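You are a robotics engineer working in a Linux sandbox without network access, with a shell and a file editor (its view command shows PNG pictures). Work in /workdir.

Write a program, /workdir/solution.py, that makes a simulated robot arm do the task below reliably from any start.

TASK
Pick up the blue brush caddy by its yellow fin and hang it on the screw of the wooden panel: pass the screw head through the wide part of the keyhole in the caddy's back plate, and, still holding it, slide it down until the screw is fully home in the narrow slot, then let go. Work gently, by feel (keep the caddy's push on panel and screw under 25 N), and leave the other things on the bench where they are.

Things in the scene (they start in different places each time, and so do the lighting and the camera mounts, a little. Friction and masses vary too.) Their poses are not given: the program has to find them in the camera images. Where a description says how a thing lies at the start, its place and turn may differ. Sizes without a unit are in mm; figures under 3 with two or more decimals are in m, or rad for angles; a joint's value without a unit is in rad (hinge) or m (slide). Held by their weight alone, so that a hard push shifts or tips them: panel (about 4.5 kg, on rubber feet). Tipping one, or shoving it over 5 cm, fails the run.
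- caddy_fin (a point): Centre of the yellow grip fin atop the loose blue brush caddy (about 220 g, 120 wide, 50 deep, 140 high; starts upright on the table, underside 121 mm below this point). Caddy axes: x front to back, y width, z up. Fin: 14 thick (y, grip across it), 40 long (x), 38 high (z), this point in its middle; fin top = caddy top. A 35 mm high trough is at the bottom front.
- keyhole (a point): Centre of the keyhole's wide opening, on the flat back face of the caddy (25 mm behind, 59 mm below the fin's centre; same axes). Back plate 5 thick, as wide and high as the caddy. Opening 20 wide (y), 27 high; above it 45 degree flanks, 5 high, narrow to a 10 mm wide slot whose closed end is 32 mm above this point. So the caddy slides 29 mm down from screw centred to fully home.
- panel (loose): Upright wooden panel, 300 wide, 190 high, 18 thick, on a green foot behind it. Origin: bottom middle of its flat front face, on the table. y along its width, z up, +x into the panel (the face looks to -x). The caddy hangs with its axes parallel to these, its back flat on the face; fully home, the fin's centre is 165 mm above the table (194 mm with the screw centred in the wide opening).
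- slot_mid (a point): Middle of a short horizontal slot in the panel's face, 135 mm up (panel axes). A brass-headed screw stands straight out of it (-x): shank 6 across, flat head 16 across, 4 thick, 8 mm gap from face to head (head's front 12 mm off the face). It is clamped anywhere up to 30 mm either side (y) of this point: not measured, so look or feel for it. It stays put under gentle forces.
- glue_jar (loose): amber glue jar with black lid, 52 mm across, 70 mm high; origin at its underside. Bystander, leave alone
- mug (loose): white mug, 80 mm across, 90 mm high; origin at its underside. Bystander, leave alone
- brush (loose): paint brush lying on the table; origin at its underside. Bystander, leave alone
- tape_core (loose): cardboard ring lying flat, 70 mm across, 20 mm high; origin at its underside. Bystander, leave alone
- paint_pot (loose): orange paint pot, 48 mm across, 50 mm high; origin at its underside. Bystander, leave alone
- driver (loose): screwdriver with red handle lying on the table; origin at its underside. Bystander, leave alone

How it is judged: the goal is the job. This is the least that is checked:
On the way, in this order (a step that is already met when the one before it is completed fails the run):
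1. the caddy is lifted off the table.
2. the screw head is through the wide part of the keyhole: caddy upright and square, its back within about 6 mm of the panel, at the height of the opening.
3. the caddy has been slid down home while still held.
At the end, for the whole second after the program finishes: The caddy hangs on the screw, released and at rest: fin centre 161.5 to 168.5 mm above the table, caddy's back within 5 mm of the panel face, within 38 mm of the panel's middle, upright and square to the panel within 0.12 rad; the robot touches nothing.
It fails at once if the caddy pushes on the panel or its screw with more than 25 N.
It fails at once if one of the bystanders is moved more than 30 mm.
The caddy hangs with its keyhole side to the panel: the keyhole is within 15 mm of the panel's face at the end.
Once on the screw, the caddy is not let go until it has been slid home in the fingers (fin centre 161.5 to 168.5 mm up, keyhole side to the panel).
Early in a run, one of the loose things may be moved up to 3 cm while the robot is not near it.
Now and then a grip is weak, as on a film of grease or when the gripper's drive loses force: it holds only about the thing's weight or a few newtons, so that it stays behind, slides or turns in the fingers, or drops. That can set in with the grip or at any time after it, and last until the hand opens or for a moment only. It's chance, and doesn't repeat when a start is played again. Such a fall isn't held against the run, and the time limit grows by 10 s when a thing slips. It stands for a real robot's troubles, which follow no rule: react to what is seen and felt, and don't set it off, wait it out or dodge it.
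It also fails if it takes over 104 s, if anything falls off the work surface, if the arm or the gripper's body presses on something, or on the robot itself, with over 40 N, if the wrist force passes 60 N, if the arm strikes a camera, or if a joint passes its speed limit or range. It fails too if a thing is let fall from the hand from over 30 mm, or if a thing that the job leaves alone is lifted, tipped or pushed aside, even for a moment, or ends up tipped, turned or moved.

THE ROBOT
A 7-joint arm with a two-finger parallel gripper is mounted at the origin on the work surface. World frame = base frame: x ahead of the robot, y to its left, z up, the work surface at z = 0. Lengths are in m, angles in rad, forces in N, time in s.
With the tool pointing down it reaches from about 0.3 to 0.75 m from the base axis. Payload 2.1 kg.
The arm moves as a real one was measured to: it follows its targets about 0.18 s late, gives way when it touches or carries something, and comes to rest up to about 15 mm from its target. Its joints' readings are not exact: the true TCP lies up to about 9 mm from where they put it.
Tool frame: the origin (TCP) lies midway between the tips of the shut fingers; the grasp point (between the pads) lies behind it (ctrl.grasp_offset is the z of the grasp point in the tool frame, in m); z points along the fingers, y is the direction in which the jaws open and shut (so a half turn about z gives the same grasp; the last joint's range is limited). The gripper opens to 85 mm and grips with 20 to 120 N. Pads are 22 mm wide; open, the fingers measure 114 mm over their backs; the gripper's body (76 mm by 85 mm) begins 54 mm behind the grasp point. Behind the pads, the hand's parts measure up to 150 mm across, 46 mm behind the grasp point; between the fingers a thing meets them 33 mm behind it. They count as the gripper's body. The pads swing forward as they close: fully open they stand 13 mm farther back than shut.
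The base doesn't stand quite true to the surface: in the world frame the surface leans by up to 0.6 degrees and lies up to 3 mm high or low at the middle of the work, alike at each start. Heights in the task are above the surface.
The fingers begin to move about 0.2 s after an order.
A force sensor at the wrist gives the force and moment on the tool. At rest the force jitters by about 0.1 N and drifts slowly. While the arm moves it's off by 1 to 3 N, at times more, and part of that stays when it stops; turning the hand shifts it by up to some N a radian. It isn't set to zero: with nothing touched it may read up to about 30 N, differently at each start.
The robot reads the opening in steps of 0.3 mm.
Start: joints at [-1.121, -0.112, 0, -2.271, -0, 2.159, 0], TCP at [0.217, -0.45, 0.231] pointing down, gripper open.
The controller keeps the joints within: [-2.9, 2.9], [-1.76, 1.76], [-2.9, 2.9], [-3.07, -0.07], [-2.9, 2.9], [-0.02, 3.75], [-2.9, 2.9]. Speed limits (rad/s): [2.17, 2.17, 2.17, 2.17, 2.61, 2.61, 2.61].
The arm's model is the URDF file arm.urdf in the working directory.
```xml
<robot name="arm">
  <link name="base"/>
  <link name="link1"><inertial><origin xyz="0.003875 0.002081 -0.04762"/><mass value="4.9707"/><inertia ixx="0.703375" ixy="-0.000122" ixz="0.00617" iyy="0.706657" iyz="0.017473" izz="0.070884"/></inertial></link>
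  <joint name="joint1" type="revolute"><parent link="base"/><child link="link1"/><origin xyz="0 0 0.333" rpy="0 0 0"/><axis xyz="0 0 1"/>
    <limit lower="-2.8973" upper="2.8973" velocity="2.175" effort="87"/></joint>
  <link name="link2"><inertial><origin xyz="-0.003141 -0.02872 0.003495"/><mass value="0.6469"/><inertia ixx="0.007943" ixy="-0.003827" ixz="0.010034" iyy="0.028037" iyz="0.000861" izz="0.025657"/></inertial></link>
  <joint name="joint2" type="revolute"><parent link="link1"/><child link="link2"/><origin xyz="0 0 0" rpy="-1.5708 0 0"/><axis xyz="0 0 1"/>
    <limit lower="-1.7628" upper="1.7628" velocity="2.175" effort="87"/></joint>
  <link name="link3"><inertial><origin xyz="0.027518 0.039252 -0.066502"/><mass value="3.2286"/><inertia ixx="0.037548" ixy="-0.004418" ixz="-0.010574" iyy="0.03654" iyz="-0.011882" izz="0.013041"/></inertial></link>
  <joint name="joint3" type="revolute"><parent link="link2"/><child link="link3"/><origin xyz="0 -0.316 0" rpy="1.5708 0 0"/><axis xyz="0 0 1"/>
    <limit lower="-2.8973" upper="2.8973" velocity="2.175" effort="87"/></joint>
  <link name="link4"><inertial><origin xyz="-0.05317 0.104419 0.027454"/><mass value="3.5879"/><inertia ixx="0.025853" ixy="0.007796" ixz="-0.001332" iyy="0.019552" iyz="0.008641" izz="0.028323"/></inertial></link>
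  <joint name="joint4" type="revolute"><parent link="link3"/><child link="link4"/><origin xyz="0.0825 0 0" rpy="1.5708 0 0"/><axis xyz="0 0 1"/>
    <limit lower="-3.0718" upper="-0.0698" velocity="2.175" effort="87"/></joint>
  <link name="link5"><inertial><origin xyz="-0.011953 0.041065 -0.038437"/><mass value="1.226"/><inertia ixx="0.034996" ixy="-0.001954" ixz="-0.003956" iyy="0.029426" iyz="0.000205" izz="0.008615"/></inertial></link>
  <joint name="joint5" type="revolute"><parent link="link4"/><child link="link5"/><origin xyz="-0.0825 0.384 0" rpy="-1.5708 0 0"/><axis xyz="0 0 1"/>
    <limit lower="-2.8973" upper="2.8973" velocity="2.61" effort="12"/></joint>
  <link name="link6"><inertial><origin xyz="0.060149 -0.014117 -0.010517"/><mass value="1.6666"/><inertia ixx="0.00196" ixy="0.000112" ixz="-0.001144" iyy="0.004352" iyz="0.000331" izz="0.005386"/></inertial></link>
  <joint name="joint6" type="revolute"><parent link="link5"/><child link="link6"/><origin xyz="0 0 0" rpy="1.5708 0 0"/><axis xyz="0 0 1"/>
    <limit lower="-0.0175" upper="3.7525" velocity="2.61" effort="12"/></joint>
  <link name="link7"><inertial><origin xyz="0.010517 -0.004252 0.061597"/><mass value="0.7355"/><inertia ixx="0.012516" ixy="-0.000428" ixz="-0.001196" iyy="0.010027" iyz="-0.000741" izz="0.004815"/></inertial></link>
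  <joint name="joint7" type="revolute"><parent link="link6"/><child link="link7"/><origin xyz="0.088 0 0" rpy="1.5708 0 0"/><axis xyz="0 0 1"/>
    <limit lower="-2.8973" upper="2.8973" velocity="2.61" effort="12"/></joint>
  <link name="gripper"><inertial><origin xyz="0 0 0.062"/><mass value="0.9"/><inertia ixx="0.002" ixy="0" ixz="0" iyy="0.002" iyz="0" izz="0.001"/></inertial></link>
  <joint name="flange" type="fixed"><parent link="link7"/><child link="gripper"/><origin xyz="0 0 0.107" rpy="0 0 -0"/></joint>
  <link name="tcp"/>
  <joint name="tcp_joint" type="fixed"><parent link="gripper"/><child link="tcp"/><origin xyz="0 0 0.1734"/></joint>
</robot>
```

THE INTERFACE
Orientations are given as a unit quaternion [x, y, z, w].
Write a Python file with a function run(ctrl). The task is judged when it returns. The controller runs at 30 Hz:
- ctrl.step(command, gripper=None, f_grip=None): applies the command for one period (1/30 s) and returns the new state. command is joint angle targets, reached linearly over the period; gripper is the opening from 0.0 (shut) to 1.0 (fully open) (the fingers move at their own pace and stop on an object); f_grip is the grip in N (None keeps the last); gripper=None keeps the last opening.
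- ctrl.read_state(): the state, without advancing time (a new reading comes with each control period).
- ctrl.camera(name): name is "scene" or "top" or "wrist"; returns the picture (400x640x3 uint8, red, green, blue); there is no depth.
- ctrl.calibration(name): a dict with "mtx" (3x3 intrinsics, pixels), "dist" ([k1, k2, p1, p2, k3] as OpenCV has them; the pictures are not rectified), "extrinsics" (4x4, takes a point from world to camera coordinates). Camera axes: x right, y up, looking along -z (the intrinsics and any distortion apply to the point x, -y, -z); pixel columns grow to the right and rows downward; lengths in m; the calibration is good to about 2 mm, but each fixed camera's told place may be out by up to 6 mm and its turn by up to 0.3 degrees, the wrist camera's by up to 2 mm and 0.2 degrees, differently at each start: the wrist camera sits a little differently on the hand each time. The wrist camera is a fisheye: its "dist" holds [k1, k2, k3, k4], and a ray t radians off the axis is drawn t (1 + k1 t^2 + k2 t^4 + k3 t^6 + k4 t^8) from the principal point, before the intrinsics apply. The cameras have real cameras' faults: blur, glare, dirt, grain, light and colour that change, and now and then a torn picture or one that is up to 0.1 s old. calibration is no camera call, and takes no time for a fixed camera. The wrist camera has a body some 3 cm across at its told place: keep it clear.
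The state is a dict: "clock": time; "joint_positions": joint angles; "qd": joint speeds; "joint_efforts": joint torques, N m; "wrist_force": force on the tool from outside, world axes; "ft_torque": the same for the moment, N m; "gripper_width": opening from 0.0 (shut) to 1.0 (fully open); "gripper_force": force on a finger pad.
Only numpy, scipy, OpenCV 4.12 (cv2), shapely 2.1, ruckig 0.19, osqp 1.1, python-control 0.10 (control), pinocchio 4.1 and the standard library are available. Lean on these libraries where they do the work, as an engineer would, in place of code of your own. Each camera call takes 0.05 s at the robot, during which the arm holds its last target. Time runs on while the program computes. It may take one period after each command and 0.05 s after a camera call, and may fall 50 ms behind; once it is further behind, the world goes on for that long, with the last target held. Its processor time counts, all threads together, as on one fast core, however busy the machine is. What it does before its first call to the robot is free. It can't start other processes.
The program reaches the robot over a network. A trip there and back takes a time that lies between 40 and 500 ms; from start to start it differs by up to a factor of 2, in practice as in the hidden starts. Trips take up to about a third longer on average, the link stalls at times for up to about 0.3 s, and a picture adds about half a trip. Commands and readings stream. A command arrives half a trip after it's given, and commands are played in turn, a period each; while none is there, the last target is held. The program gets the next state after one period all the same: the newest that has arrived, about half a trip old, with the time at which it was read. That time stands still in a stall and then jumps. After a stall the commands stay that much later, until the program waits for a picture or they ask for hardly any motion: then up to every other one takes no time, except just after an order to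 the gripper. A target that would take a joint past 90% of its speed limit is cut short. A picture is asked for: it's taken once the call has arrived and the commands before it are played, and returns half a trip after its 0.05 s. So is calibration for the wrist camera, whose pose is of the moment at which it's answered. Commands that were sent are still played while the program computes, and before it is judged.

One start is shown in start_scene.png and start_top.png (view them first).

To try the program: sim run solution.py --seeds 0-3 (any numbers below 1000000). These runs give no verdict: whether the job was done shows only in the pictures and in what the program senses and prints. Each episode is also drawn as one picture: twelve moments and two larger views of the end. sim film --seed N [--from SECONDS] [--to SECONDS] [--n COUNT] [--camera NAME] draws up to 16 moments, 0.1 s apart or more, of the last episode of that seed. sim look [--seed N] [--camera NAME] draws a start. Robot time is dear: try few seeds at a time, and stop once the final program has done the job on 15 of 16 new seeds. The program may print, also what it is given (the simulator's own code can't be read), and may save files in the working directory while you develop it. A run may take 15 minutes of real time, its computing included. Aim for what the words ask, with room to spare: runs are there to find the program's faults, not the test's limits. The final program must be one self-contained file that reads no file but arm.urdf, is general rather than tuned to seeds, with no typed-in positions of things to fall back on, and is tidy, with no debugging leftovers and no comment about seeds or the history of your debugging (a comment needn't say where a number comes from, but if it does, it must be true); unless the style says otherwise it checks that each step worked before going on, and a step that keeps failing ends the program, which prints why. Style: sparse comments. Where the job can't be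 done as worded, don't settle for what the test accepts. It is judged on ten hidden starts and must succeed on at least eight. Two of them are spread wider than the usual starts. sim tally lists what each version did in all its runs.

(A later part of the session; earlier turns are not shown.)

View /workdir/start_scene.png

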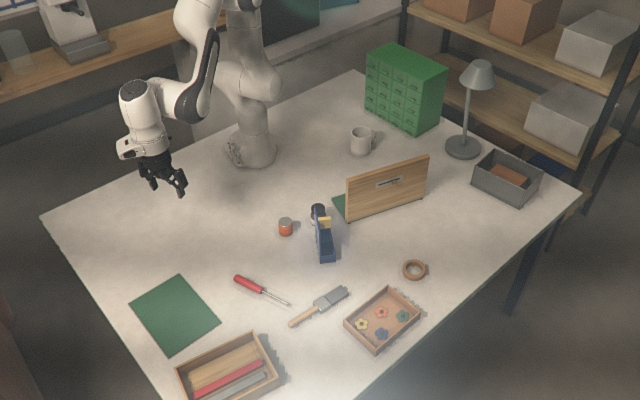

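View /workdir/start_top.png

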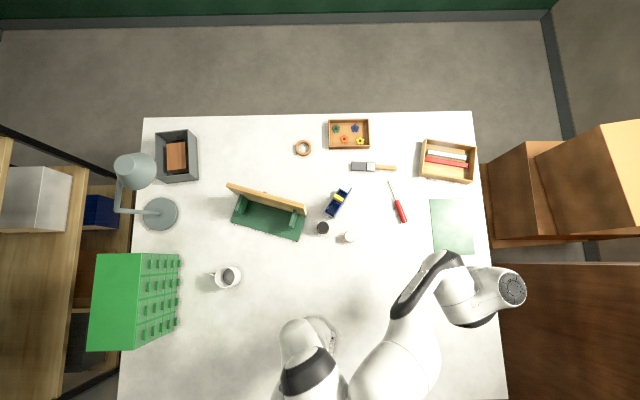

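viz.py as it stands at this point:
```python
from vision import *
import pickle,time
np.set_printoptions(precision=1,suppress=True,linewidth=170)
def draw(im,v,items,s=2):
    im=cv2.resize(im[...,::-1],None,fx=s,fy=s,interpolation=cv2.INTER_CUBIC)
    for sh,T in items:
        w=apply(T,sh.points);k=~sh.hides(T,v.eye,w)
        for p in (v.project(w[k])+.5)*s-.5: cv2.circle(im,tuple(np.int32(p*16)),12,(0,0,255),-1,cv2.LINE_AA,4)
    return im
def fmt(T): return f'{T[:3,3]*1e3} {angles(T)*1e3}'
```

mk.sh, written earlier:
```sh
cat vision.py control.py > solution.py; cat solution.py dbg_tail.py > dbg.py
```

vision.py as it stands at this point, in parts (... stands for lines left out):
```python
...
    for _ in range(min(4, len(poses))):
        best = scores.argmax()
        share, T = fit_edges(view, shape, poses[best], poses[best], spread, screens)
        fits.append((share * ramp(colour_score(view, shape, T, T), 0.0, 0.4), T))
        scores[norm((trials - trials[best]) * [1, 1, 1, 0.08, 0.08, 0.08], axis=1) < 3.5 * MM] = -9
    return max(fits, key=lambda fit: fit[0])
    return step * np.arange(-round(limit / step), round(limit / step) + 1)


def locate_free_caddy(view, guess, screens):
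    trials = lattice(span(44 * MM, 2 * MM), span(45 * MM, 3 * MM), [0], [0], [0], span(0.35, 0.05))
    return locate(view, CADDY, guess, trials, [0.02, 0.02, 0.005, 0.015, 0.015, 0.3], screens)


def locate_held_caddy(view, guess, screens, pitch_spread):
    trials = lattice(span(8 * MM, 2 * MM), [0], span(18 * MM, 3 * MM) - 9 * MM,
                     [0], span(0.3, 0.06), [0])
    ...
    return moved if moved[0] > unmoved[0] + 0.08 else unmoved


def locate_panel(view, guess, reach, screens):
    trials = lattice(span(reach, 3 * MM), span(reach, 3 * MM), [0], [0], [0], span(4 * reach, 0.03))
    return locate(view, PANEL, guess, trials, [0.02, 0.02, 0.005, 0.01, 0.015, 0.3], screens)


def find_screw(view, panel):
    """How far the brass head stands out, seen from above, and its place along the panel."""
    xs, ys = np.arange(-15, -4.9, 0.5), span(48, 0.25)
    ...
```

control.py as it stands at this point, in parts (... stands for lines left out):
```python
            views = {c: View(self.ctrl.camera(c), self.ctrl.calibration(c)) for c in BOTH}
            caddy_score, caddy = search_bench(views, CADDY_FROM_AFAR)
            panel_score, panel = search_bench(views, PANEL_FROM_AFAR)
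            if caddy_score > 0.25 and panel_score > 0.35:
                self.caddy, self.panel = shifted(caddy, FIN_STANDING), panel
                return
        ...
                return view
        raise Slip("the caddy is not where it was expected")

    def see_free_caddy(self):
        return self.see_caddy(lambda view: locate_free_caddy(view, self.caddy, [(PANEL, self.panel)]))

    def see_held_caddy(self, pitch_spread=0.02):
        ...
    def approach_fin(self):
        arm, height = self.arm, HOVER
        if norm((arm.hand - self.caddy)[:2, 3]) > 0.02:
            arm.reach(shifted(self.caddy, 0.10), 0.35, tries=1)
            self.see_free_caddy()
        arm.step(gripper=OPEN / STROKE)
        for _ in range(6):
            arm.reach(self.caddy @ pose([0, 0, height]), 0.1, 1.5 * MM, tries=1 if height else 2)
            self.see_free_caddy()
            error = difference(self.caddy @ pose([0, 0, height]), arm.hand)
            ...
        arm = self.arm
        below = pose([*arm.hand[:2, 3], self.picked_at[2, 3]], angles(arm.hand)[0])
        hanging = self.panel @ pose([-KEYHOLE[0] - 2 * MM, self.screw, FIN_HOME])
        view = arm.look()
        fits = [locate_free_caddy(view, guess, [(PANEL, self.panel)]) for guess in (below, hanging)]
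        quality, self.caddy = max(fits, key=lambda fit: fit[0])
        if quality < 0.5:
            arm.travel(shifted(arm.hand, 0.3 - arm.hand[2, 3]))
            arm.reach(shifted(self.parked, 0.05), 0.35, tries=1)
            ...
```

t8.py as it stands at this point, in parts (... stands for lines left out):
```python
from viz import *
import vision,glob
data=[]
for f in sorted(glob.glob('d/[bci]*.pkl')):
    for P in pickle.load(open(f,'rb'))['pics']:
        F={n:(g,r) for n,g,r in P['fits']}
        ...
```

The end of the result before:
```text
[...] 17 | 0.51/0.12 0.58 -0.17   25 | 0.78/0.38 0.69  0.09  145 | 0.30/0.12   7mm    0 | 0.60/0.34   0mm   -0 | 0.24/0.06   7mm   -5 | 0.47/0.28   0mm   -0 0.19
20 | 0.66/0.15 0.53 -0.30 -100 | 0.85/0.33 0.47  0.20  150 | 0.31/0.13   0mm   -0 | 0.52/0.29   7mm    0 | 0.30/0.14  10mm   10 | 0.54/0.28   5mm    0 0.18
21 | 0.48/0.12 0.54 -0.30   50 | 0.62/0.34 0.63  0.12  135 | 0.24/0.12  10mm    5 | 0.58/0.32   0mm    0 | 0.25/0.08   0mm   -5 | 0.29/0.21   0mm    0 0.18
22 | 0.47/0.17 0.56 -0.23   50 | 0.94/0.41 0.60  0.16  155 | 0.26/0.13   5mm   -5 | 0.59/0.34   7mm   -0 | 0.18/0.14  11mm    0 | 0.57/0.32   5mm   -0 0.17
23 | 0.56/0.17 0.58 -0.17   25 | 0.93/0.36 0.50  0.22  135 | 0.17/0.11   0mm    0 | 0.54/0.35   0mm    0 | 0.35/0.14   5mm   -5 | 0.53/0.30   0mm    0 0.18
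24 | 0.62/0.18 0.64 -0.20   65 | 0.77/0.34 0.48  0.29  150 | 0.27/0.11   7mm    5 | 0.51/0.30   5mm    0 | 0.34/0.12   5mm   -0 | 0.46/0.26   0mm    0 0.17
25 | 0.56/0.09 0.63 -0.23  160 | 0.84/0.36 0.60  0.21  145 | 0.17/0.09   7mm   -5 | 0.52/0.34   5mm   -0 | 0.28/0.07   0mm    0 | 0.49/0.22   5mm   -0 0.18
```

```bash
cd /workdir; python - <<'E'
s=open('vision.py').read()
s=s.replace("fits.append((share * ramp(colour_score(view, shape, T, T), 0.0, 0.4), T))","fits.append((share * ramp(colour_score(view, shape, T, T), -0.3, 0.4), T))")
s=s.replace('''def locate_free_caddy(view, guess, screens):
''','''def locate_free_caddy(view, guesses, screens):
''').replace('''    return locate(view, CADDY, guess, trials, [0.02, 0.02, 0.005, 0.015, 0.015, 0.3], screens)''','''    spread = [0.02, 0.02, 0.005, 0.015, 0.015, 0.3]
    fits = [locate(view, CADDY, guess, trials, spread, screens) for guess in guesses]
    return max(fits, key=lambda fit: fit[0])''')
open('vision.py','w').write(s)
s=open('control.py').read()
s=s.replace("caddy_score > 0.25","caddy_score > 0.16")
s=s.replace('''    def see_free_caddy(self):
        return self.see_caddy(lambda view: locate_free_caddy(view, self.caddy, [(PANEL, self.panel)]))''','''    def see_free_caddy(self, turns=(0,)):
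        guesses = [self.caddy @ pose(yaw=turn) for turn in turns]
        return self.see_caddy(lambda view: locate_free_caddy(view, guesses, [(PANEL, self.panel)]))''')
s=s.replace('''            arm.reach(shifted(self.caddy, 0.10), 0.35, tries=1)
            self.see_free_caddy()
''','''            arm.reach(shifted(self.caddy, 0.10), 0.35, tries=1)
            self.see_free_caddy(turns=(0, np.pi))
        if norm(difference(arm.hand, self.caddy)[3:]) > 0.4:
            arm.reach(shifted(self.caddy, 0.10), tries=1)
''')
s=s.replace('''        view = arm.look()
        fits = [locate_free_caddy(view, guess, [(PANEL, self.panel)]) for guess in (below, hanging)]
        quality, self.caddy = max(fits, key=lambda fit: fit[0])
''','''        quality, self.caddy = locate_free_caddy(arm.look(), (below, hanging), [(PANEL, self.panel)])
''')
open('control.py','w').write(s)
E
cat > t10.py <<'E'
from viz import *
import glob
from multiprocessing import Pool
def wash(im,k): g=im.mean(2,keepdims=True);return np.clip(0.6*(g+k*(im-g))+[40,40,44]+np.random.randn(*im.shape)*3,0,255).astype(np.uint8)
def one(f):
    out=[]
    for i,P in enumerate(pickle.load(open(f,'rb'))['pics']):
        F={n:r for n,g,r in P['fits']}
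        for n,g,r in P['fits']:
            if n=='find_screw' or r[0]<.5: continue
            res=[]
            for im in (P['im'],wash(P['im'],.4)):
                v=View(im,P['cal'],P['E']);pan=[(PANEL,F['locate_panel'][1])] if 'locate_panel' in F else []
                if n=='locate_free_caddy':
                    g0=g if np.ndim(g)==2 else r[1]
                    x=locate_free_caddy(v,[g0,g0@pose(yaw=np.pi)] if i==0 else [g0],pan)
                elif n=='locate_held_caddy': x=locate_held_caddy(v,g,[(FINGERS,P['hand'])]+pan,.01)
                else: x=locate_panel(v,g,.045 if norm((g-r[1])[:3,3])>.005 else .006,[(FINGERS,P['hand'])]+[(CADDY,F[k][1]) for k in F if 'caddy' in k])
                res.append(x)
            o=pose([0,0,.135]) if 'panel' in n else np.eye(4)
            out.append((f,i,n,res[0][0],res[1][0],difference(r[1]@o,res[0][1]@o)*1e3,difference(res[0][1]@o,res[1][1]@o)*1e3))
    return out
R=sum(Pool(4).map(one,sorted(glob.glob('d/[bci]*.pkl'))),[])
for n in ('locate_free_caddy','locate_held_caddy','locate_panel'):
    S=[r for r in R if r[2]==n];print(n,len(S),'q',np.percentile([r[3] for r in S],[0,5,50])*100,np.percentile([r[4] for r in S],[0,5,50])*100)
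    for r in S:
        if min(r[3:5])<.4 or max(norm(r[5][:3]),norm(r[6][:3]))>2.5: print('  ',r[0],r[1],round(r[3],2),round(r[4],2),r[5],r[6])
E
sh mk.sh; OMP_NUM_THREADS=1 python t10.py
```

```text
locate_free_caddy 128 q [47.6 55.3 86.7] [15.9 30.6 48.4]
   d/b0.pkl 20 0.48 0.33 [  0.4   0.   -0.1  -0.4 -16.    0.4] [-0.2  0.  -0.2  0.1  2.6  0.3]
   d/b1.pkl 14 0.52 0.34 [-0.3  0.1 -0.5 -0.6  5.9 -0. ] [ 0.   0.1  0.1 -1.2  0.3 -1. ]
   d/b2.pkl 0 0.83 0.37 [-0.1  0.1 -0.9 -0.7 -3.5  0.3] [-0.1  0.  -0.2 -0.4 -1.4 -1.1]
   d/b2.pkl 1 0.79 0.33 [-0.1  0.  -0.3 -0.6 -1.4  0.7] [-0.1  0.   0.2 -0.3 -1.7  0.3]
   d/b2.pkl 2 0.77 0.35 [0.  0.  0.  0.4 0.  0.2] [-0.1  0.   0.  -0.4 -1.1  0.5]
   d/b2.pkl 27 0.48 0.3 [-0.1  0.  -0.8 -3.5 -9.4  0.1] [-0.   0.1  0.2 -1.1 -2.9 -0.8]
   d/b3.pkl 13 0.48 0.31 [-0.5  0.1 -1.  -2.4  9.4 -0.3] [ 0.2  0.1  0.4  0.2 -2.2  0.1]
   d/b4.pkl 12 0.53 0.16 [-0.1  0.  -0.2  1.4  1.  -0.3] [ -2.2   3.7  -5.3   9.7   6.9 -26.3]
   d/b5.pkl 2 0.82 0.37 [0.  0.  0.  0.5 0.  0.6] [ -0.3   1.1  -0.8 -16.4  -3.2   4.3]
   d/b5.pkl 11 0.53 0.36 [-0.1  0.1 -0.2  5.2 -0.3 -0.5] [-0.  -0.1  0.1  0.3 -2.8 -0.8]
   d/b6.pkl 0 0.74 0.3 [-0.   0.  -0.   0.  -0.2  0.1] [ 0.1 -0.   0.5  0.3 -1.3 -1.6]
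   d/b6.pkl 1 0.82 0.33 [-0.   0.  -0.1  0.1 -1.   0.4] [-0.1  0.1 -0.1 -1.6 -1.7  1.8]
   d/b6.pkl 2 0.77 0.35 [-0.   0.   0.   0.1 -0.1  0.1] [ 0.   0.1  0.3 -1.4 -1.3 -1.9]
   d/b6.pkl 3 0.75 0.35 [-0.   0.  -0.1  0.1 -0.6  0.4] [-0.1  0.2 -0.2 -4.4 -2.5 -0.7]
   d/b7.pkl 12 0.59 0.31 [-0.4  0.1 -1.1 -3.8 -1.7 -4.3] [ 0.1  0.2  0.3 -2.5 -0.1 -3.1]
   d/b8.pkl 20 0.52 0.3 [ 0.   0.2 -0.3  5.6 -9.3 -3.2] [-0.1 -0.1  0.1  1.6  3.2  0.3]
   d/c12.pkl 6 0.59 0.22 [-0.4  0.4 -1.4  2.5  0.6 -1.6] [  7.8 -15.8  29.2   7.  -14.7   5.6]
   d/c6.pkl 0 0.74 0.2 [-0.   0.  -0.   0.  -0.2  0.1] [-2.2 -3.  -9.  11.3 -0.3 -4.1]
   d/c6.pkl 1 0.83 0.36 [-0.   0.  -0.1  0.2 -0.9  0.3] [-0.   0.1  0.1 -0.8 -1.   2.5]
   d/c6.pkl 2 0.78 0.36 [-0.   0.   0.   0.1 -0.2  0.4] [-0.  -0.   0.1  0.3 -1.7 -2. ]
   d/c6.pkl 3 0.75 0.33 [-0.   0.  -0.1 -0.1 -0.7  0.2] [ 0.   0.3  0.3 -5.7  0.1 -0.6]
   d/i22.pkl 9 0.92 0.25 [-0.  -0.  -0.2 -0.  -0.2 -0.3] [ 12.6 -11.4  49.  -25.5 -23.4  14.2]
   d/i25.pkl 2 0.8 0.38 [-0.   0.  -0.1 -0.  -0.7  0.5] [-0.   0.   0.  -1.  -0.9  0.1]
   d/i25.pkl 16 0.74 0.4 [ 0.   0.  -0.1 -0.1  0.1 -0.5] [-0.3  0.2  0.1 -2.2 -3.8 -4.2]
locate_held_caddy 224 q [54.9 64.9 83. ] [19.2 37.2 46.9]
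   d/b0.pkl 14 0.66 0.39 [ 0.  -0.  -0.  -0.   0.9  0.7] [-0.1 -0.   0.1  0.3 -0.9 -0.4]
   d/b0.pkl 18 0.62 0.38 [  0.3   0.   -0.3  -1.5 -10.6   2.6] [-0.5 -0.   0.1 -1.1 -8.5 -6.9]
   d/b1.pkl 7 0.7 0.39 [ 0.  -0.  -0.   0.1  0.6  0. ] [0.1 0.  0.3 0.6 0.2 1.1]
   d/b2.pkl 3 0.76 0.36 [-0.1 -0.1  0.2  0.5 -2.1 -1.9] [-0.1 -0.  -0.1 -0.2 -0.8 -0.2]
   d/b2.pkl 4 0.78 0.31 [-0.1 -0.   0.4 -0.1 -1.4 -1.2] [ 0.1  0.2  0.6 -1.8  1.9  1.8]
   d/b6.pkl 4 0.77 0.38 [-0.  -0.   0.   0.2 -0.3  0.2] [ 0.1  0.1  0.6 -1.9  1.3 -0.8]
   d/b6.pkl 5 0.79 0.39 [-0.   0.   0.   0.1 -0.1  0.5] [ 0.   0.   0.3 -0.7 -0.2 -0.9]
   d/b6.pkl 6 0.75 0.39 [ 0.   0.  -0.  -0.1  0.5 -0. ] [-0.1 -0.1  0.1  0.1 -0.5 -0.4]
   d/b6.pkl 9 0.55 0.38 [ 0.   0.  -0.   0.6  2.4  0.6] [-0.1 -0.1  0.   1.1 -4.2 -0.6]
   d/b7.pkl 6 0.91 0.4 [ 0.  -0.  -0.   0.5  0.1 -0. ] [-0.1 -0.1  0.1 -0.5 -1.3 -1.8]
   d/b7.pkl 10 0.89 0.4 [ 0.1  0.  -0.2  0.1 -6.9  0.2] [-0.1  0.   0.1 -0.5 -0.7 -0.8]
   d/b8.pkl 18 0.77 0.38 [  0.2   0.1  -0.4  -0.6 -12.6   1.1] [-0.2 -0.1  0.2 -0.8 -3.8 -2.5]
   d/b9.pkl 8 0.63 0.37 [ 0.  -0.   0.1  0.1  2.3  0.1] [-0.2 -0.1 -0.1  0.4 -5.6 -1.4]
   d/c12.pkl 14 0.73 0.38 [-0.  -0.  -0.1  0.2 -0.7 -0.1] [-0.1 -0.   0.1 -1.  -2.8 -2.4]
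   d/c14.pkl 8 0.71 0.33 [ 0.   0.   0.  -0.1  0.5  0.1] [-0.1 -0.1  0.   0.  -2.3 -1.4]
   d/c14.pkl 9 0.84 0.39 [-0.  -0.  -0.   0.5 -0.2  0. ] [-0.1 -0.  -0.1 -0.6 -4.2 -1.8]
   d/c15.pkl 8 0.71 0.35 [0.  0.  0.1 0.9 1.8 0.5] [-0.1 -0.   0.  -1.9 -2.1 -1.5]
   d/c16.pkl 8 0.64 0.35 [ 0.  -0.  -0.1 -0.1 -0.8  0.2] [-0.1 -0.1  0.1 -1.  -2.3 -2.4]
   d/c17.pkl 6 0.64 0.38 [ 0.  -0.  -0.   0.2  0.6  0. ] [-0.2 -0.1  0.3  0.3 -4.7 -4.6]
   d/c17.pkl 7 0.66 0.39 [ 0.  -0.   0.   0.6  1.1 -0.5] [-0.1 -0.1  0.2  2.2 -1.4 -1.2]
   d/c17.pkl 8 0.61 0.35 [ 0.  -0.  -0.   0.4  1.   0.1] [-0.2 -0.1  0.2 -3.4 -3.7 -3.2]
   d/c6.pkl 4 0.77 0.38 [-0.   0.  -0.   0.  -0.4  0.3] [-0.1 -0.   0.   0.4 -1.  -1. ]
   d/c6.pkl 5 0.79 0.36 [-0.   0.   0.   0.1 -0.3  0.1] [ 0.   0.   0.3 -1.  -0.7 -0.2]
   d/c6.pkl 9 0.55 0.38 [ 0.1  0.  -0.1  0.7  1.6  0.1] [-0.1 -0.   0.   0.1 -3.7 -0.4]
   d/i20.pkl 4 0.89 0.23 [ 0.1 -0.   0.2 -0.1  1.7  0.1] [ 0.2  0.7 19.2 -3.4  2.8  8.2]
   d/i22.pkl 17 0.69 0.35 [0.  0.  0.1 0.7 2.  0. ] [-0.   0.   0.1 -1.1 -2.2  0.1]
   d/i23.pkl 8 0.93 0.19 [ 0.  -0.   0.1  0.3  1.2  0.1] [  5.8   1.2  40.4  -1.1 296.6 -14.8]
   d/i25.pkl 8 0.75 0.38 [-0.  -0.   0.   0.3  0.5  0.1] [-0.1 -0.   0.1 -0.6 -2.4 -1. ]
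   d/i25.pkl 13 0.73 0.37 [-0.  -0.   0.   0.2  0.6 -0.1] [-0.1 -0.  -0.  -0.2 -3.8 -1.2]
locate_panel 158 q [72.5 75.6 84.2] [ 7.1 10.8 28.7]
   d/b0.pkl 6 0.86 0.2 [-0.  -0.   0.  -0.2 -0.1  0.1] [ 2.8 46.1 -7.5  4.2 -6.4  3.6]
   d/b0.pkl 13 0.86 0.33 [ 0.   0.  -0.  -0.5  0.  -0.1] [ 0.   0.1 -0.   0.4  0.  -0.1]
   d/b0.pkl 14 0.85 0.31 [-0.  -0.7  0.2  1.7  0.3 -0.4] [ 0.1  0.   0.2 -0.1  0.6  0.3]
   d/b0.pkl 15 0.87 0.32 [ 0.  -0.2 -0.1  1.  -0.1  0.1] [ 0.   0.1  0.1 -0.6  0.4 -0.4]
   d/b0.pkl 16 0.8 0.27 [-0.   0.2 -0.1 -0.2 -0.4  0. ] [-0.6  0.9 -0.  -8.2 -3.5 -4.8]
   d/b0.pkl 17 0.8 0.29 [ 0.   0.1 -0.1  0.1  0.   0. ] [ 0.1 -0.1  0.1  0.4  0.6  0.6]
   d/b0.pkl 18 0.77 0.29 [ 0.  -0.2 -0.   0.8 -0.  -0.2] [-0.1 -0.   0.   0.  -0.9  0.4]
   d/b0.pkl 19 0.77 0.29 [-0.1  0.2 -0.7 -2.1 -2.   0.7] [ 0.1  0.1 -0.  -1.1  0.1 -0.1]
   d/b1.pkl 6 0.77 0.25 [-0.   0.1 -0.   0.9 -0.2 -0.3] [ 0.3 -0.8 -0.   3.4  2.   2.4]
   d/b1.pkl 7 0.87 0.34 [-0.1 -0.7  0.4 -2.4  0.4 -0.7] [-0.   0.   0.2  0.9  0.2 -0.7]
   d/b1.pkl 8 0.87 0.34 [ 0.1 -1.6 -0.5  1.7 -0.9  0. ] [ 0.  -0.1  0.1  0.8 -0.  -0.1]
   d/b1.pkl 9 0.79 0.29 [-0.  -1.4 -0.3 -0.3 -1.  -0.2] [ 0.1 -0.2  0.1  3.1  0.5  0.7]
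   d/b1.pkl 10 0.79 0.29 [-0.  -1.3 -0.1 -0.1 -0.  -0.4] [ 0.2 -0.3  0.1  3.7  0.9  0.7]
   d/b1.pkl 11 0.78 0.3 [-0.1 -1.  -0.2 -3.8 -1.1 -1.8] [ 0.1 -0.3  0.1  3.7  0.6  1. ]
   d/b1.pkl 12 0.8 0.29 [-0.  -1.5 -0.1  0.1 -0.1 -0.1] [ 0.1 -0.1  0.1  1.9  0.5 -0.1]
   d/b1.pkl 13 0.79 0.25 [-0.3 -1.4 -1.5 -1.7 -4.7  0.8] [ 0.9 -1.9  0.  15.6  5.2  8.4]
   d/b10.pkl 5 0.8 0.14 [-0.  -0.1  0.2 -0.4  0.5  0.2] [ 22.1  -4.1   6.8   2.1  -3.4 202. ]
   d/b10.pkl 6 0.86 0.23 [ 0.  -0.8 -0.3  1.2 -0.9 -0.1] [-1.1 -1.4 -0.3 10.2 -6.8 10.6]
   d/b10.pkl 7 0.87 0.22 [ 0.1 -1.  -0.7  1.3 -1.4 -0.1] [ -4.2   0.6  -0.5  -5.  -26.   -3.2]
   d/b11.pkl 5 0.94 0.07 [-0.  -0.   0.1 -0.7  0.3 -0.1] [ -27.8  -33.2    3.6    1.6  -32.3 -208.3]
   d/b11.pkl 6 0.86 0.23 [ 0.  -0.5 -0.2 -2.  -0.5 -0.3] [ -1.4   1.7  -0.2 -12.1  -8.8 -13.1]
   d/b11.pkl 7 0.83 0.2 [ 0.1 -1.8 -0.9  1.1 -1.9 -0.1] [ -4.1  -0.   -0.9   1.  -26.6  -2.1]
   d/b2.pkl 5 0.82 0.11 [-0.   0.   0.1 -1.   0.2  0.1] [-32.7  49.   -3.8   0.3 -22.4 142.5]
   d/b2.pkl 6 0.88 0.26 [ 0.  -0.7  0.   2.1  0.1 -0.4] [-1.  -1.7 -0.2 14.5 -6.3  9.8]
   d/b2.pkl 7 0.83 0.22 [-0.  -0.8 -0.2  3.6 -0.3 -0. ] [ -4.7  -0.2  -0.7  -0.1 -29.4   0.8]
   d/b2.pkl 8 0.77 0.22 [-0.  -0.6 -0.2  2.3 -0.4 -0.1] [ -3.8  -0.1  -0.5   0.2 -24.2  -0.6]
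   d/b2.pkl 9 0.8 0.22 [-0.  -0.7 -0.2  3.  -0.3 -0.3] [ -3.8  -0.1  -0.5   0.4 -24.3   0.1]
   d/b2.pkl 10 0.82 0.29 [-0.1 -0.6 -0.3  2.4 -0.9 -0.5] [-0.  -0.1  0.1  1.  -0.  -0.2]
   d/b2.pkl 20 0.81 0.33 [-0.1 -0.3  0.3 -0.2  0.2  0.4] [ 0.   0.1  0.2 -1.   0.7 -0. ]
   d/b2.pkl 21 0.82 0.23 [ 0.1 -0.5 -0.1 -0.6  0.1 -1.1] [-1.5 -2.5 -0.1 20.8 -9.2 15.2]
   d/b2.pkl 22 0.85 0.22 [-0.  -0.9 -0.3  3.5 -0.4  0.1] [ -4.8  -0.2  -0.7   0.7 -29.5   0.4]
   d/b2.pkl 23 0.8 0.22 [-0.  -0.7 -0.2  3.1 -0.2 -0.6] [ -4.1  -0.3  -0.6   1.1 -26.    1.5]
   d/b2.pkl 24 0.76 0.22 [ 0.  -0.8 -0.2  3.7 -0.4 -0.6] [ -4.   -0.3  -0.6   1.6 -25.5   1.3]
   d/b2.pkl 25 0.78 0.24 [-0.  -0.6 -0.2  2.  -0.6 -0.6] [ -1.9  -2.4  -0.2  20.5 -12.7  11.2]
   d/b2.pkl 26 0.81 0.24 [-0.1 -0.4 -0.6  1.7 -1.5 -0.3] [ -4.    0.3  -0.5  -3.2 -25.8  -0.4]
   d/b3.pkl 6 0.92 0.35 [-0.  -0.  -0.1  1.4 -0.1  0.2] [ 0.4 -0.1 -1.1 -7.  -1.4 -2.8]
   d/b3.pkl 7 0.87 0.31 [-0.  -0.7  0.4 -0.4  0.6 -0.7] [ 0.1  0.3  0.3 -0.4  0.7 -0.6]
   d/b3.pkl 8 0.88 0.33 [-0.  -1.9  0.4 -3.1  1.2 -0.1] [ 0.1 -0.1  0.   2.3  0.2 -0.4]
   d/b3.pkl 9 0.89 0.34 [ 0.  -1.9  0.2 -0.4  0.6  0.3] [-0.   0.   0.1 -0.2 -0.1  0.3]
   d/b3.pkl 10 0.9 0.34 [-0.  -2.1  0.4 -0.   1.1  0.1] [ 0.   0.   0.1 -0.3  0.   0.2]
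   d/b3.pkl 11 0.84 0.33 [ 0.1 -2.1  0.4  0.1  1.2  0. ] [ 0.   0.1  0.2 -0.9  0.1  0.3]
   d/b3.pkl 12 0.87 0.35 [-0.3 -2.  -1.5 -0.6 -4.5  0.4] [ 0.  -0.   0.  -0.1  0.   0.1]
   d/b4.pkl 6 0.91 0.09 [ 0.   0.1 -0.1 -0.1 -0.1 -0.2] [ 21.6 -25.4   4.5  -6.6 -25.1 184.9]
   d/b4.pkl 7 0.87 0.35 [ 0.  -0.6  0.2  0.6  0.4 -0.1] [-0.  -0.   0.   0.  -0.4  0.4]
   d/b4.pkl 8 0.85 0.35 [ 0.  -0.7 -0.3  1.6 -0.4 -0.3] [-0.   0.   0.1 -1.   0.2  0.4]
   d/b4.pkl 9 0.82 0.34 [ 0.  -0.8 -0.1  3.3 -0.4 -0.8] [ 0.   0.1  0.1 -0.7 -0.1  0.1]
   d/b4.pkl 10 0.76 0.29 [ 0.  -0.6 -0.1  1.6  0.  -0.4] [ -1.3   1.7   0.1 -14.6  -8.1  -8. ]
   d/b4.pkl 11 0.81 0.24 [-0.2 -0.5 -0.7 -0.3 -2.1  0.4] [ -1.9  -1.9  -0.2  11.9 -11.4  12.2]
   d/b5.pkl 5 0.81 0.11 [ 0.   0.1 -0.1  0.8 -0.2 -0.1] [ 38.3 -37.3  -4.1  -1.6 -16.7 -15.9]
   d/b5.pkl 6 0.86 0.23 [-0.1 -0.7  0.5  0.4  0.7  0.3] [ -2.6  -0.9  -0.4   4.6 -15.9  13.4]
   d/b5.pkl 7 0.85 0.22 [ 0.  -2.  -0.3  0.1 -0.4 -0. ] [ -4.1   1.2  -0.1 -11.6 -24.4  -5. ]
   d/b5.pkl 8 0.77 0.24 [ 0.3 -3.3 -1.8 14.4 -1.8  2. ] [ -4.1  -0.   -0.4  -2.  -26.3   2.7]
   d/b5.pkl 9 0.79 0.25 [ 0.  -1.9  0.2  0.1  0.9 -0. ] [ -4.9   0.7  -0.7  -8.6 -33.   -1.2]
   d/b5.pkl 10 0.78 0.24 [-0.3 -2.3 -1.8  2.4 -5.7 -0. ] [ -4.    0.5  -0.5  -5.  -26.2   0.3]
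   d/b6.pkl 6 0.75 0.26 [-0.   0.   0.1  0.6  0.4  0.1] [-0.5 -1.   0.3  6.8 -1.9  5. ]
   d/b6.pkl 7 0.87 0.25 [ 0.  -0.7 -0.1  1.3 -0.2 -0.4] [-0.6 -0.5 -0.1  3.1 -3.7  6.2]
   d/b6.pkl 8 0.86 0.22 [ 0.1  0.7 -0.4 -2.8 -0.5 -0.3] [ -3.1   1.7  -0.5 -12.9 -19.6 -10.3]
   d/b7.pkl 5 0.9 0.34 [ 0.   0.  -0.1  1.4 -0.1  0.1] [-0.1 -0.   0.2  1.1  0.2  0.4]
   d/b7.pkl 6 0.89 0.38 [-0.1 -0.7  0.7 -1.4  1.2  0.1] [ 0.   0.1  0.  -0.1  0.  -0.2]
   d/b7.pkl 7 0.87 0.37 [-0.  -1.6  0.2  0.7  0.8  0.1] [ 0.  -0.1  0.   0.6 -0.1 -0.2]
   d/b7.pkl 8 0.85 0.28 [ 0.  -1.5  0.8 -1.   2.   0.1] [ 2.2 -1.1 -0.   8.1 12.3 11.8]
   d/b7.pkl 9 0.84 0.35 [-0.  -1.4  0.8 -2.5  1.9  0.2] [ 0.  -0.   0.1  0.3  0.3 -0.6]
   d/b7.pkl 10 0.82 0.33 [ 0.  -1.6  0.1  1.3  0.4 -0.5] [ 0.  -0.   0.   0.4  0.1  0.1]
   d/b7.pkl 11 0.75 0.31 [-0.2 -1.6 -0.7  0.3 -1.8 -0.7] [ 0.   0.1  0.1 -0.8  0.3  1. ]
   d/b8.pkl 5 0.84 0.32 [-0.1 -0.1  0.3 -0.4  0.2  0.4] [ 0.4  0.6 -1.3  0.6 -1.1 -1.8]
   d/b8.pkl 6 0.9 0.33 [-0.  -0.6  0.1  0.2  0.1 -0.2] [ 0.  -0.2  0.1  1.6  0.4  0.6]
   d/b8.pkl 13 0.72 0.27 [-0.1 -0.5  0.4  1.2  0.7  0.7] [-0.   0.3  0.1 -3.7  0.2 -1.1]
   d/b8.pkl 14 0.89 0.26 [ 0.  -0.8 -0.1  0.3 -0.4 -0.1] [ 1.2  4.  -4.2 -9.4 -4.  -8.3]
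   d/b8.pkl 15 0.88 0.31 [ 0.   0.3 -0.1 -1.6 -0.2 -0.1] [ 0.2 -0.7  0.1  6.7  1.6  3.6]
   d/b8.pkl 16 0.86 0.27 [-0.   0.3 -0.1 -2.4 -0.2  0.1] [-1.1 -1.3 -0.2 10.3 -6.8  9.5]
   d/b8.pkl 17 0.81 0.33 [-0.   0.1 -0.1 -1.1 -0.2  0.3] [ 0.3 -0.8  0.   7.4  1.8  3. ]
   d/b8.pkl 18 0.87 0.31 [-0.   0.2 -0.1 -1.1 -0.1  0.2] [ 0.3 -0.3  0.   2.5  2.   1.1]
   d/b8.pkl 19 0.84 0.32 [-0.  -0.  -0.5  1.5 -0.9 -0.3] [ 0.3 -0.3  0.1  1.8  1.8  1.5]
   d/b9.pkl 5 0.75 0.14 [ 0.   0.1 -0.1  0.7  0.3 -0.2] [  22.7  -12.3   -6.8    3.    -4.1 -139. ]
   d/b9.pkl 6 0.84 0.29 [ 0.  -0.9 -0.1  3.   0.2 -0.4] [ 0.  -0.1  0.1  0.6  0.4 -0.4]
   d/b9.pkl 7 0.83 0.29 [ 0.  -0.7 -0.2  4.2  0.1  0.1] [ 0.1  0.2  0.1 -1.6  0.7 -1.4]
   d/c11.pkl 5 0.94 0.11 [-0.  -0.   0.1 -0.   0.3 -0. ] [-18.  -31.2   3.5   7.7 -18.3   2.2]
   d/c11.pkl 6 0.86 0.31 [ 0.  -0.6 -0.2 -1.1 -0.6 -0.3] [ 0.2 -1.  -0.1  9.4  1.1  3. ]
   d/c11.pkl 7 0.82 0.2 [ 0.1 -1.8 -1.2  0.7 -2.6 -0.4] [ -4.3  -0.2  -1.    2.6 -28.   -1.3]
   d/c11.pkl 9 0.92 0.27 [-0.1 -1.9 -0.5 -0.3 -1.3 -0.1] [ -1.    1.6   0.5 -13.7  -5.5  -9.2]
   d/c11.pkl 10 0.9 0.31 [-0.2 -1.6 -1.7 -3.2 -4.8  1.1] [ 0.  -0.3 -0.   3.1 -0.2 -0.1]
   d/c11.pkl 11 0.88 0.24 [ 0.  -1.4  0.3 -0.6  0.5 -0.7] [ -3.6   0.5   0.1  -6.9 -23.1  -3. ]
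   d/c12.pkl 5 0.8 0.11 [-0.2 -0.1  0.7 -2.7  0.4  0.6] [-10.3   5.4  -0.3   0.9 -27.  119.2]
   d/c12.pkl 11 0.91 0.17 [ 0.  -0.7 -0.3  0.5 -0.6 -0.1] [-18.5  14.7  -5.1  -0.6   0.7   1.1]
   d/c12.pkl 12 0.93 0.28 [ 0.  -1.3 -0.5  2.  -1.2 -0.2] [ 0.1  1.7 -1.3 -4.8 -1.4 -0.9]
   d/c12.pkl 13 0.91 0.33 [ 0.  -1.5 -0.7  3.6 -1.4 -0. ] [ 0.   0.2  0.1 -2.9  0.1 -0.2]
   d/c12.pkl 15 0.85 0.26 [-0.1 -1.4 -0.5  1.2 -2.  -0.6] [ 0.5  0.6  0.3 -5.2  3.3 -2.6]
   d/c12.pkl 16 0.87 0.22 [-0.2 -1.1 -1.1 -1.1 -3.1  0. ] [ 1.4 -1.2  0.1  6.2  8.5 11.7]
   d/c12.pkl 17 0.82 0.23 [ 0.1 -1.2  0.9  1.5  1.9 -0.1] [ 0.3 -1.6  2.5 -3.8  5.8  1.4]
   d/c13.pkl 5 0.8 0.1 [ 0.   0.1 -0.3  2.4 -0.3 -0.2] [ 18.   38.8  -3.   -0.8 -28.9  36.6]
   d/c13.pkl 6 0.86 0.33 [ 0.  -0.9 -0.1  3.9 -0.  -0.4] [-0.   0.   0.2  0.1  0.3 -0.5]
   d/c13.pkl 7 0.88 0.34 [ 0.1 -2.1 -1.2  3.4 -2.3 -0.4] [ 0.   0.1  0.1 -0.5  0.4 -0.2]
   d/c13.pkl 9 0.82 0.31 [-0.1 -2.1 -0.6  4.3 -1.5 -1.2] [ 0.1  0.   0.1 -0.8  0.8 -0.6]
   d/c13.pkl 10 0.82 0.25 [-0.3 -2.1 -1.4  4.4 -4.1 -1. ] [ -3.2   0.6  -0.2  -6.6 -20.5  -0.8]
   d/c13.pkl 11 0.78 0.26 [-0.1 -0.5 -0.7 -1.2 -1.6  0.4] [ 0.2 -1.4  1.6  2.1  3.9 -0.4]
   d/c14.pkl 5 0.8 0.28 [-0.1  0.1  0.3 -2.1  0.2 -0.3] [ 0.   0.2 -0.  -3.3  0.2 -1.5]
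   d/c14.pkl 6 0.9 0.33 [ 0.  -0.8 -0.2  3.  -0.3 -0.1] [ 0.   0.1  0.2 -1.9  0.4 -0.2]
   d/c14.pkl 7 0.89 0.33 [ 0.  -0.7 -0.3  2.5 -0.7  0.1] [ 0.   0.2  0.1 -2.3  0.3 -0.4]
   d/c14.pkl 9 0.83 0.33 [ 0.7 -1.7 -0.2 10.3  3.8  4.4] [-0.6  1.1  0.  -8.5 -3.9 -5.6]
   d/c14.pkl 10 0.83 0.33 [-0.1 -0.2 -0.5  0.2 -1.6 -0.1] [ 0.1  0.   0.1  0.2  0.3 -0.1]
   d/c14.pkl 11 0.84 0.34 [ 0.1 -0.2  0.6 -0.4  1.1 -0.2] [ 0.   0.1  0.1 -0.9  0.4 -0.3]
   d/c15.pkl 5 0.85 0.11 [-0.   0.2  0.1 -1.3 -0.  -0.5] [-36.8 -48.1   2.8  -1.1 -16.2 186.2]
   d/c15.pkl 6 0.92 0.37 [-0.  -0.7  0.1  0.6  0.2 -0. ] [ 0.  -0.  -0.   0.8 -0.  -0. ]
   d/c15.pkl 7 0.93 0.36 [ 0.  -0.8 -0.3 -0.6 -0.5 -0.1] [ 0.  -0.   0.   0.2 -0.  -0. ]
   d/c15.pkl 9 0.78 0.29 [-0.1 -0.8 -0.3  2.4 -1.  -0.8] [ 0.1  0.2  0.2 -2.   0.3  0. ]
   d/c15.pkl 10 0.78 0.3 [-0.3 -0.4 -1.2 -3.8 -4.   1.6] [-0.   0.1  0.1 -1.  -0.2 -0.6]
   d/c15.pkl 11 0.76 0.31 [ 0.1 -0.7  0.8  0.3  1.8  0.3] [ -0.6   1.1   0.2 -11.4  -3.6  -5.2]
   d/c16.pkl 5 0.84 0.1 [-0.1  0.   0.2 -1.2  0.1 -0.2] [ 33.   17.3  -0.    3.1 -17.2  93. ]
   d/c16.pkl 6 0.93 0.35 [ 0.  -0.9 -0.4  1.5 -0.7 -0.2] [ 0.   0.1  0.2 -1.   0.3  0.3]
   d/c16.pkl 7 0.93 0.35 [ 0.  -0.5 -0.3 -0.9 -0.5 -0. ] [ 0.  -0.   0.   0.4 -0.1  0.2]
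   d/c16.pkl 9 0.78 0.33 [ 0.  -0.4 -0.2  0.6 -0.  -0.6] [ 0.3  0.3  0.1 -3.2  1.8 -1.6]
   d/c16.pkl 10 0.82 0.32 [-0.2 -0.3 -0.8 -1.8 -2.3  0.6] [ 0.   0.   0.1 -0.2 -0.   0.1]
   d/c16.pkl 11 0.82 0.34 [ 0.1 -0.4  0.7 -1.1  1.9 -0.3] [ 0.1  0.   0.1 -0.2  0.3 -0.6]
   d/c17.pkl 5 0.74 0.18 [-0.1 -0.2  0.4 -2.9  0.3  0.6] [ -1.   34.4   1.9 -19.   -1.5 -21.3]
   d/c17.pkl 6 0.88 0.34 [ 0.  -1.  -0.2  3.2 -0.4 -0. ] [ 0.   0.   0.1 -0.2  0.4 -0.2]
   d/c17.pkl 7 0.89 0.33 [ 0.1 -1.8 -1.   3.7 -2.  -0.2] [ 0.  -0.2  0.2  1.6  0.6  0.2]
   d/c17.pkl 9 0.82 0.3 [-0.1 -1.7 -0.7  2.8 -2.3 -1. ] [-0.  -0.   0.2  0.6  0.1 -0.1]
   d/c17.pkl 10 0.83 0.21 [-0.3 -1.6 -1.7 -2.4 -5.2  0.7] [ 0.   6.8 -0.2  2.8 -0.4  0. ]
   d/c17.pkl 11 0.84 0.33 [ 0.1 -1.6  1.1  0.1  2.4 -0.1] [ 0.1  0.1  0.3 -0.9  0.7  0.3]
   d/c6.pkl 6 0.73 0.14 [ 0.   0.1  0.1  0.6  0.3 -0. ] [ -5.9  -0.7   0.2   1.2 -23.1  39.5]
   d/c6.pkl 7 0.87 0.25 [ 0.  -0.7 -0.2  1.6 -0.5 -0.2] [ -0.8   1.6   0.2 -13.1  -4.3 -10.2]
   d/c6.pkl 8 0.86 0.22 [ 0.1  0.7 -0.4 -2.2 -0.6 -0.2] [ -2.9   2.6  -0.5 -21.  -18.  -16.1]
   d/c6.pkl 10 0.79 0.25 [-0.1  0.5 -0.3 -1.5 -0.9  0.4] [ -2.    1.9  -0.4 -15.5 -13.8  -8.9]
   d/c6.pkl 11 0.8 0.25 [-0.2  0.6 -1.1 -0.1 -3.5 -0.1] [ -2.8  -0.   -0.5   1.3 -18.5  -1.4]
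   d/c6.pkl 12 0.82 0.28 [0.1 0.4 0.6 0.1 1.1 0.2] [ 0.5 -1.   0.2  9.1  3.2  5. ]
   d/i22.pkl 6 0.85 0.13 [-0.  -0.1  0.   0.5  0.   0.1] [ 29.8  28.5  -3.7 -18.9 -36.5  32.6]
   d/i22.pkl 7 0.92 0.35 [-0.  -0.9  0.1  1.7  0.1 -0. ] [ 0.  -0.   0.1 -0.2  0.5 -0. ]
   d/i22.pkl 8 0.92 0.36 [ 0.  -1.3 -0.3  3.3 -0.5 -0. ] [ 0.   0.1  0.2 -1.5  0.4  0. ]
   d/i22.pkl 15 0.93 0.36 [ 0.  -1.  -0.1  2.9 -0.4 -0. ] [ 0.   0.1  0.2 -1.5  0.5 -0.2]
   d/i22.pkl 16 0.93 0.36 [ 0.  -1.3 -0.3  4.2 -0.6 -0.2] [-0.   0.2  0.2 -1.6  0.3 -0.1]
   d/i22.pkl 18 0.85 0.27 [-0.  -1.3 -0.2  4.9 -0.6 -1.3] [ -0.5   6.6  -5.2   4.6 -12.3   2.2]
   d/i22.pkl 19 0.81 0.31 [-0.2 -0.9 -0.9  1.5 -2.5 -0.9] [-0.8  1.2  0.2 -8.9 -4.9 -6.2]
   d/i22.pkl 20 0.86 0.33 [ 0.1 -0.8  0.8  0.5  1.5  0.3] [ 0.1  0.   0.1 -0.3  0.4  0.1]
   d/i23.pkl 5 0.79 0.09 [-0.2 -0.1  0.5 -1.8  0.4  0.1] [  6.1 -57.3   0.   -3.    6.1  49.8]
   d/i23.pkl 6 0.94 0.34 [ 0.  -0.6 -0.2  0.6 -0.4 -0.3] [ 0.   0.   0.2 -0.5  0.2 -0.1]
   d/i23.pkl 8 0.95 0.23 [ 0.  -0.5 -0.1  1.8 -0.2 -0.2] [-1.4 -1.4 -0.2 11.1 -8.4  8. ]
   d/i23.pkl 14 0.94 0.35 [-0.  -0.4 -0.   0.6 -0.  -0. ] [-0.   0.   0.2 -0.7  0.3 -0.1]
   d/i23.pkl 15 0.93 0.34 [ 0.  -0.5 -0.2  1.8 -0.2 -0.1] [ 0.   0.   0.2 -0.4 -0.2 -0.1]
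   d/i23.pkl 17 0.83 0.29 [-0.  -0.4 -0.2  1.7 -0.6 -0.4] [-1.2  0.4  0.1 -4.9 -8.  -1. ]
   d/i23.pkl 18 0.81 0.24 [-0.2 -0.3 -1.  -0.5 -2.8 -0.7] [ 0.3 -0.3  0.3  1.8  2.1  1.9]
   d/i23.pkl 19 0.79 0.3 [ 0.2 -0.   0.6 -0.8  1.7 -2.3] [-0.8  0.9  0.1 -9.5 -5.2 -4.2]
   d/i24.pkl 5 0.76 0.1 [-0.2 -0.1  0.5 -2.   0.1  0.1] [ -36.2  -12.9    6.9   -0.3   -9.8 -161.6]
   d/i24.pkl 6 0.9 0.31 [-0.  -0.7  0.1  0.5 -0.  -0.2] [ 0.  -0.1  0.3  1.2  0.9 -0.6]
   d/i24.pkl 7 0.89 0.23 [ 0.  -0.7 -0.2  1.6 -0.5 -0.2] [-0.5 -0.9 -0.   7.1 -3.3  4.9]
   d/i24.pkl 9 0.87 0.33 [ 0.  -0.7  0.2 -0.4  0.6 -0.2] [-0.   0.1  0.  -0.5 -0.4 -0.1]
   d/i24.pkl 10 0.82 0.31 [-0.  -0.7 -0.1  1.1  0.  -0.2] [ 0.1  0.   0.   0.   0.3 -0.4]
   d/i24.pkl 11 0.86 0.31 [-0.1 -0.8 -0.3  1.8 -0.7 -0.8] [ 0.   0.1  0.1 -0.6  0.3 -0.1]
   d/i24.pkl 12 0.89 0.25 [ 0.2 -0.8  1.7  0.4  3.7  0.4] [ 0.6  2.6  5.   2.4 10.3 -0.5]
   d/i25.pkl 5 0.79 0.13 [-0.2 -0.1  0.5 -1.9  0.3  0.4] [ -4.2 -39.6  -0.1 -10.8  -7.1 101.5]
   d/i25.pkl 6 0.9 0.13 [-0.  -0.7  0.1  1.9  0.1 -0.1] [ 4.7 15.  -8.2 -1.6 -2.5 39.7]
   d/i25.pkl 7 0.9 0.32 [ 0.1 -2.1 -1.   3.1 -1.9  0. ] [ 0.   0.1  0.3 -3.3  0.1 -0.1]
   d/i25.pkl 9 0.83 0.22 [-0.  -2.1 -0.3  3.2 -0.8 -0.9] [ 1.1 -3.3  6.3 -5.  18.4 -6.6]
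   d/i25.pkl 10 0.91 0.33 [ 0.1 -2.1 -1.   3.1 -2.1  0. ] [ 0.1  0.  -0.  -0.7  0.1 -0.2]
   d/i25.pkl 11 0.91 0.33 [ 0.1 -2.1 -1.2  2.7 -2.3 -0.1] [ 0.1  0.   0.1 -1.3  0.1 -0.2]
   d/i25.pkl 12 0.81 0.3 [ 0.1 -1.8 -1.2  1.1 -2.3 -0. ] [-0.1 -0.3  1.5 -2.1  2.8 -0.3]
   d/i25.pkl 14 0.74 0.22 [-0.1 -2.3 -1.4  5.6 -3.4 -1.8] [ 1.9  0.3  1.3 -6.6 14.1 -3.1]
   d/i25.pkl 15 0.83 0.27 [-0.4 -2.3 -2.   1.6 -6.4 -0.6] [ 0.1  0.2  0.3 -2.4  1.1  0. ]
   d/i25.pkl 16 0.75 0.23 [ 0.3 -2.9  2.5 -0.6  6.2  1.2] [16.3 -2.1  3.9 -0.4 13.2 -2.3]
```

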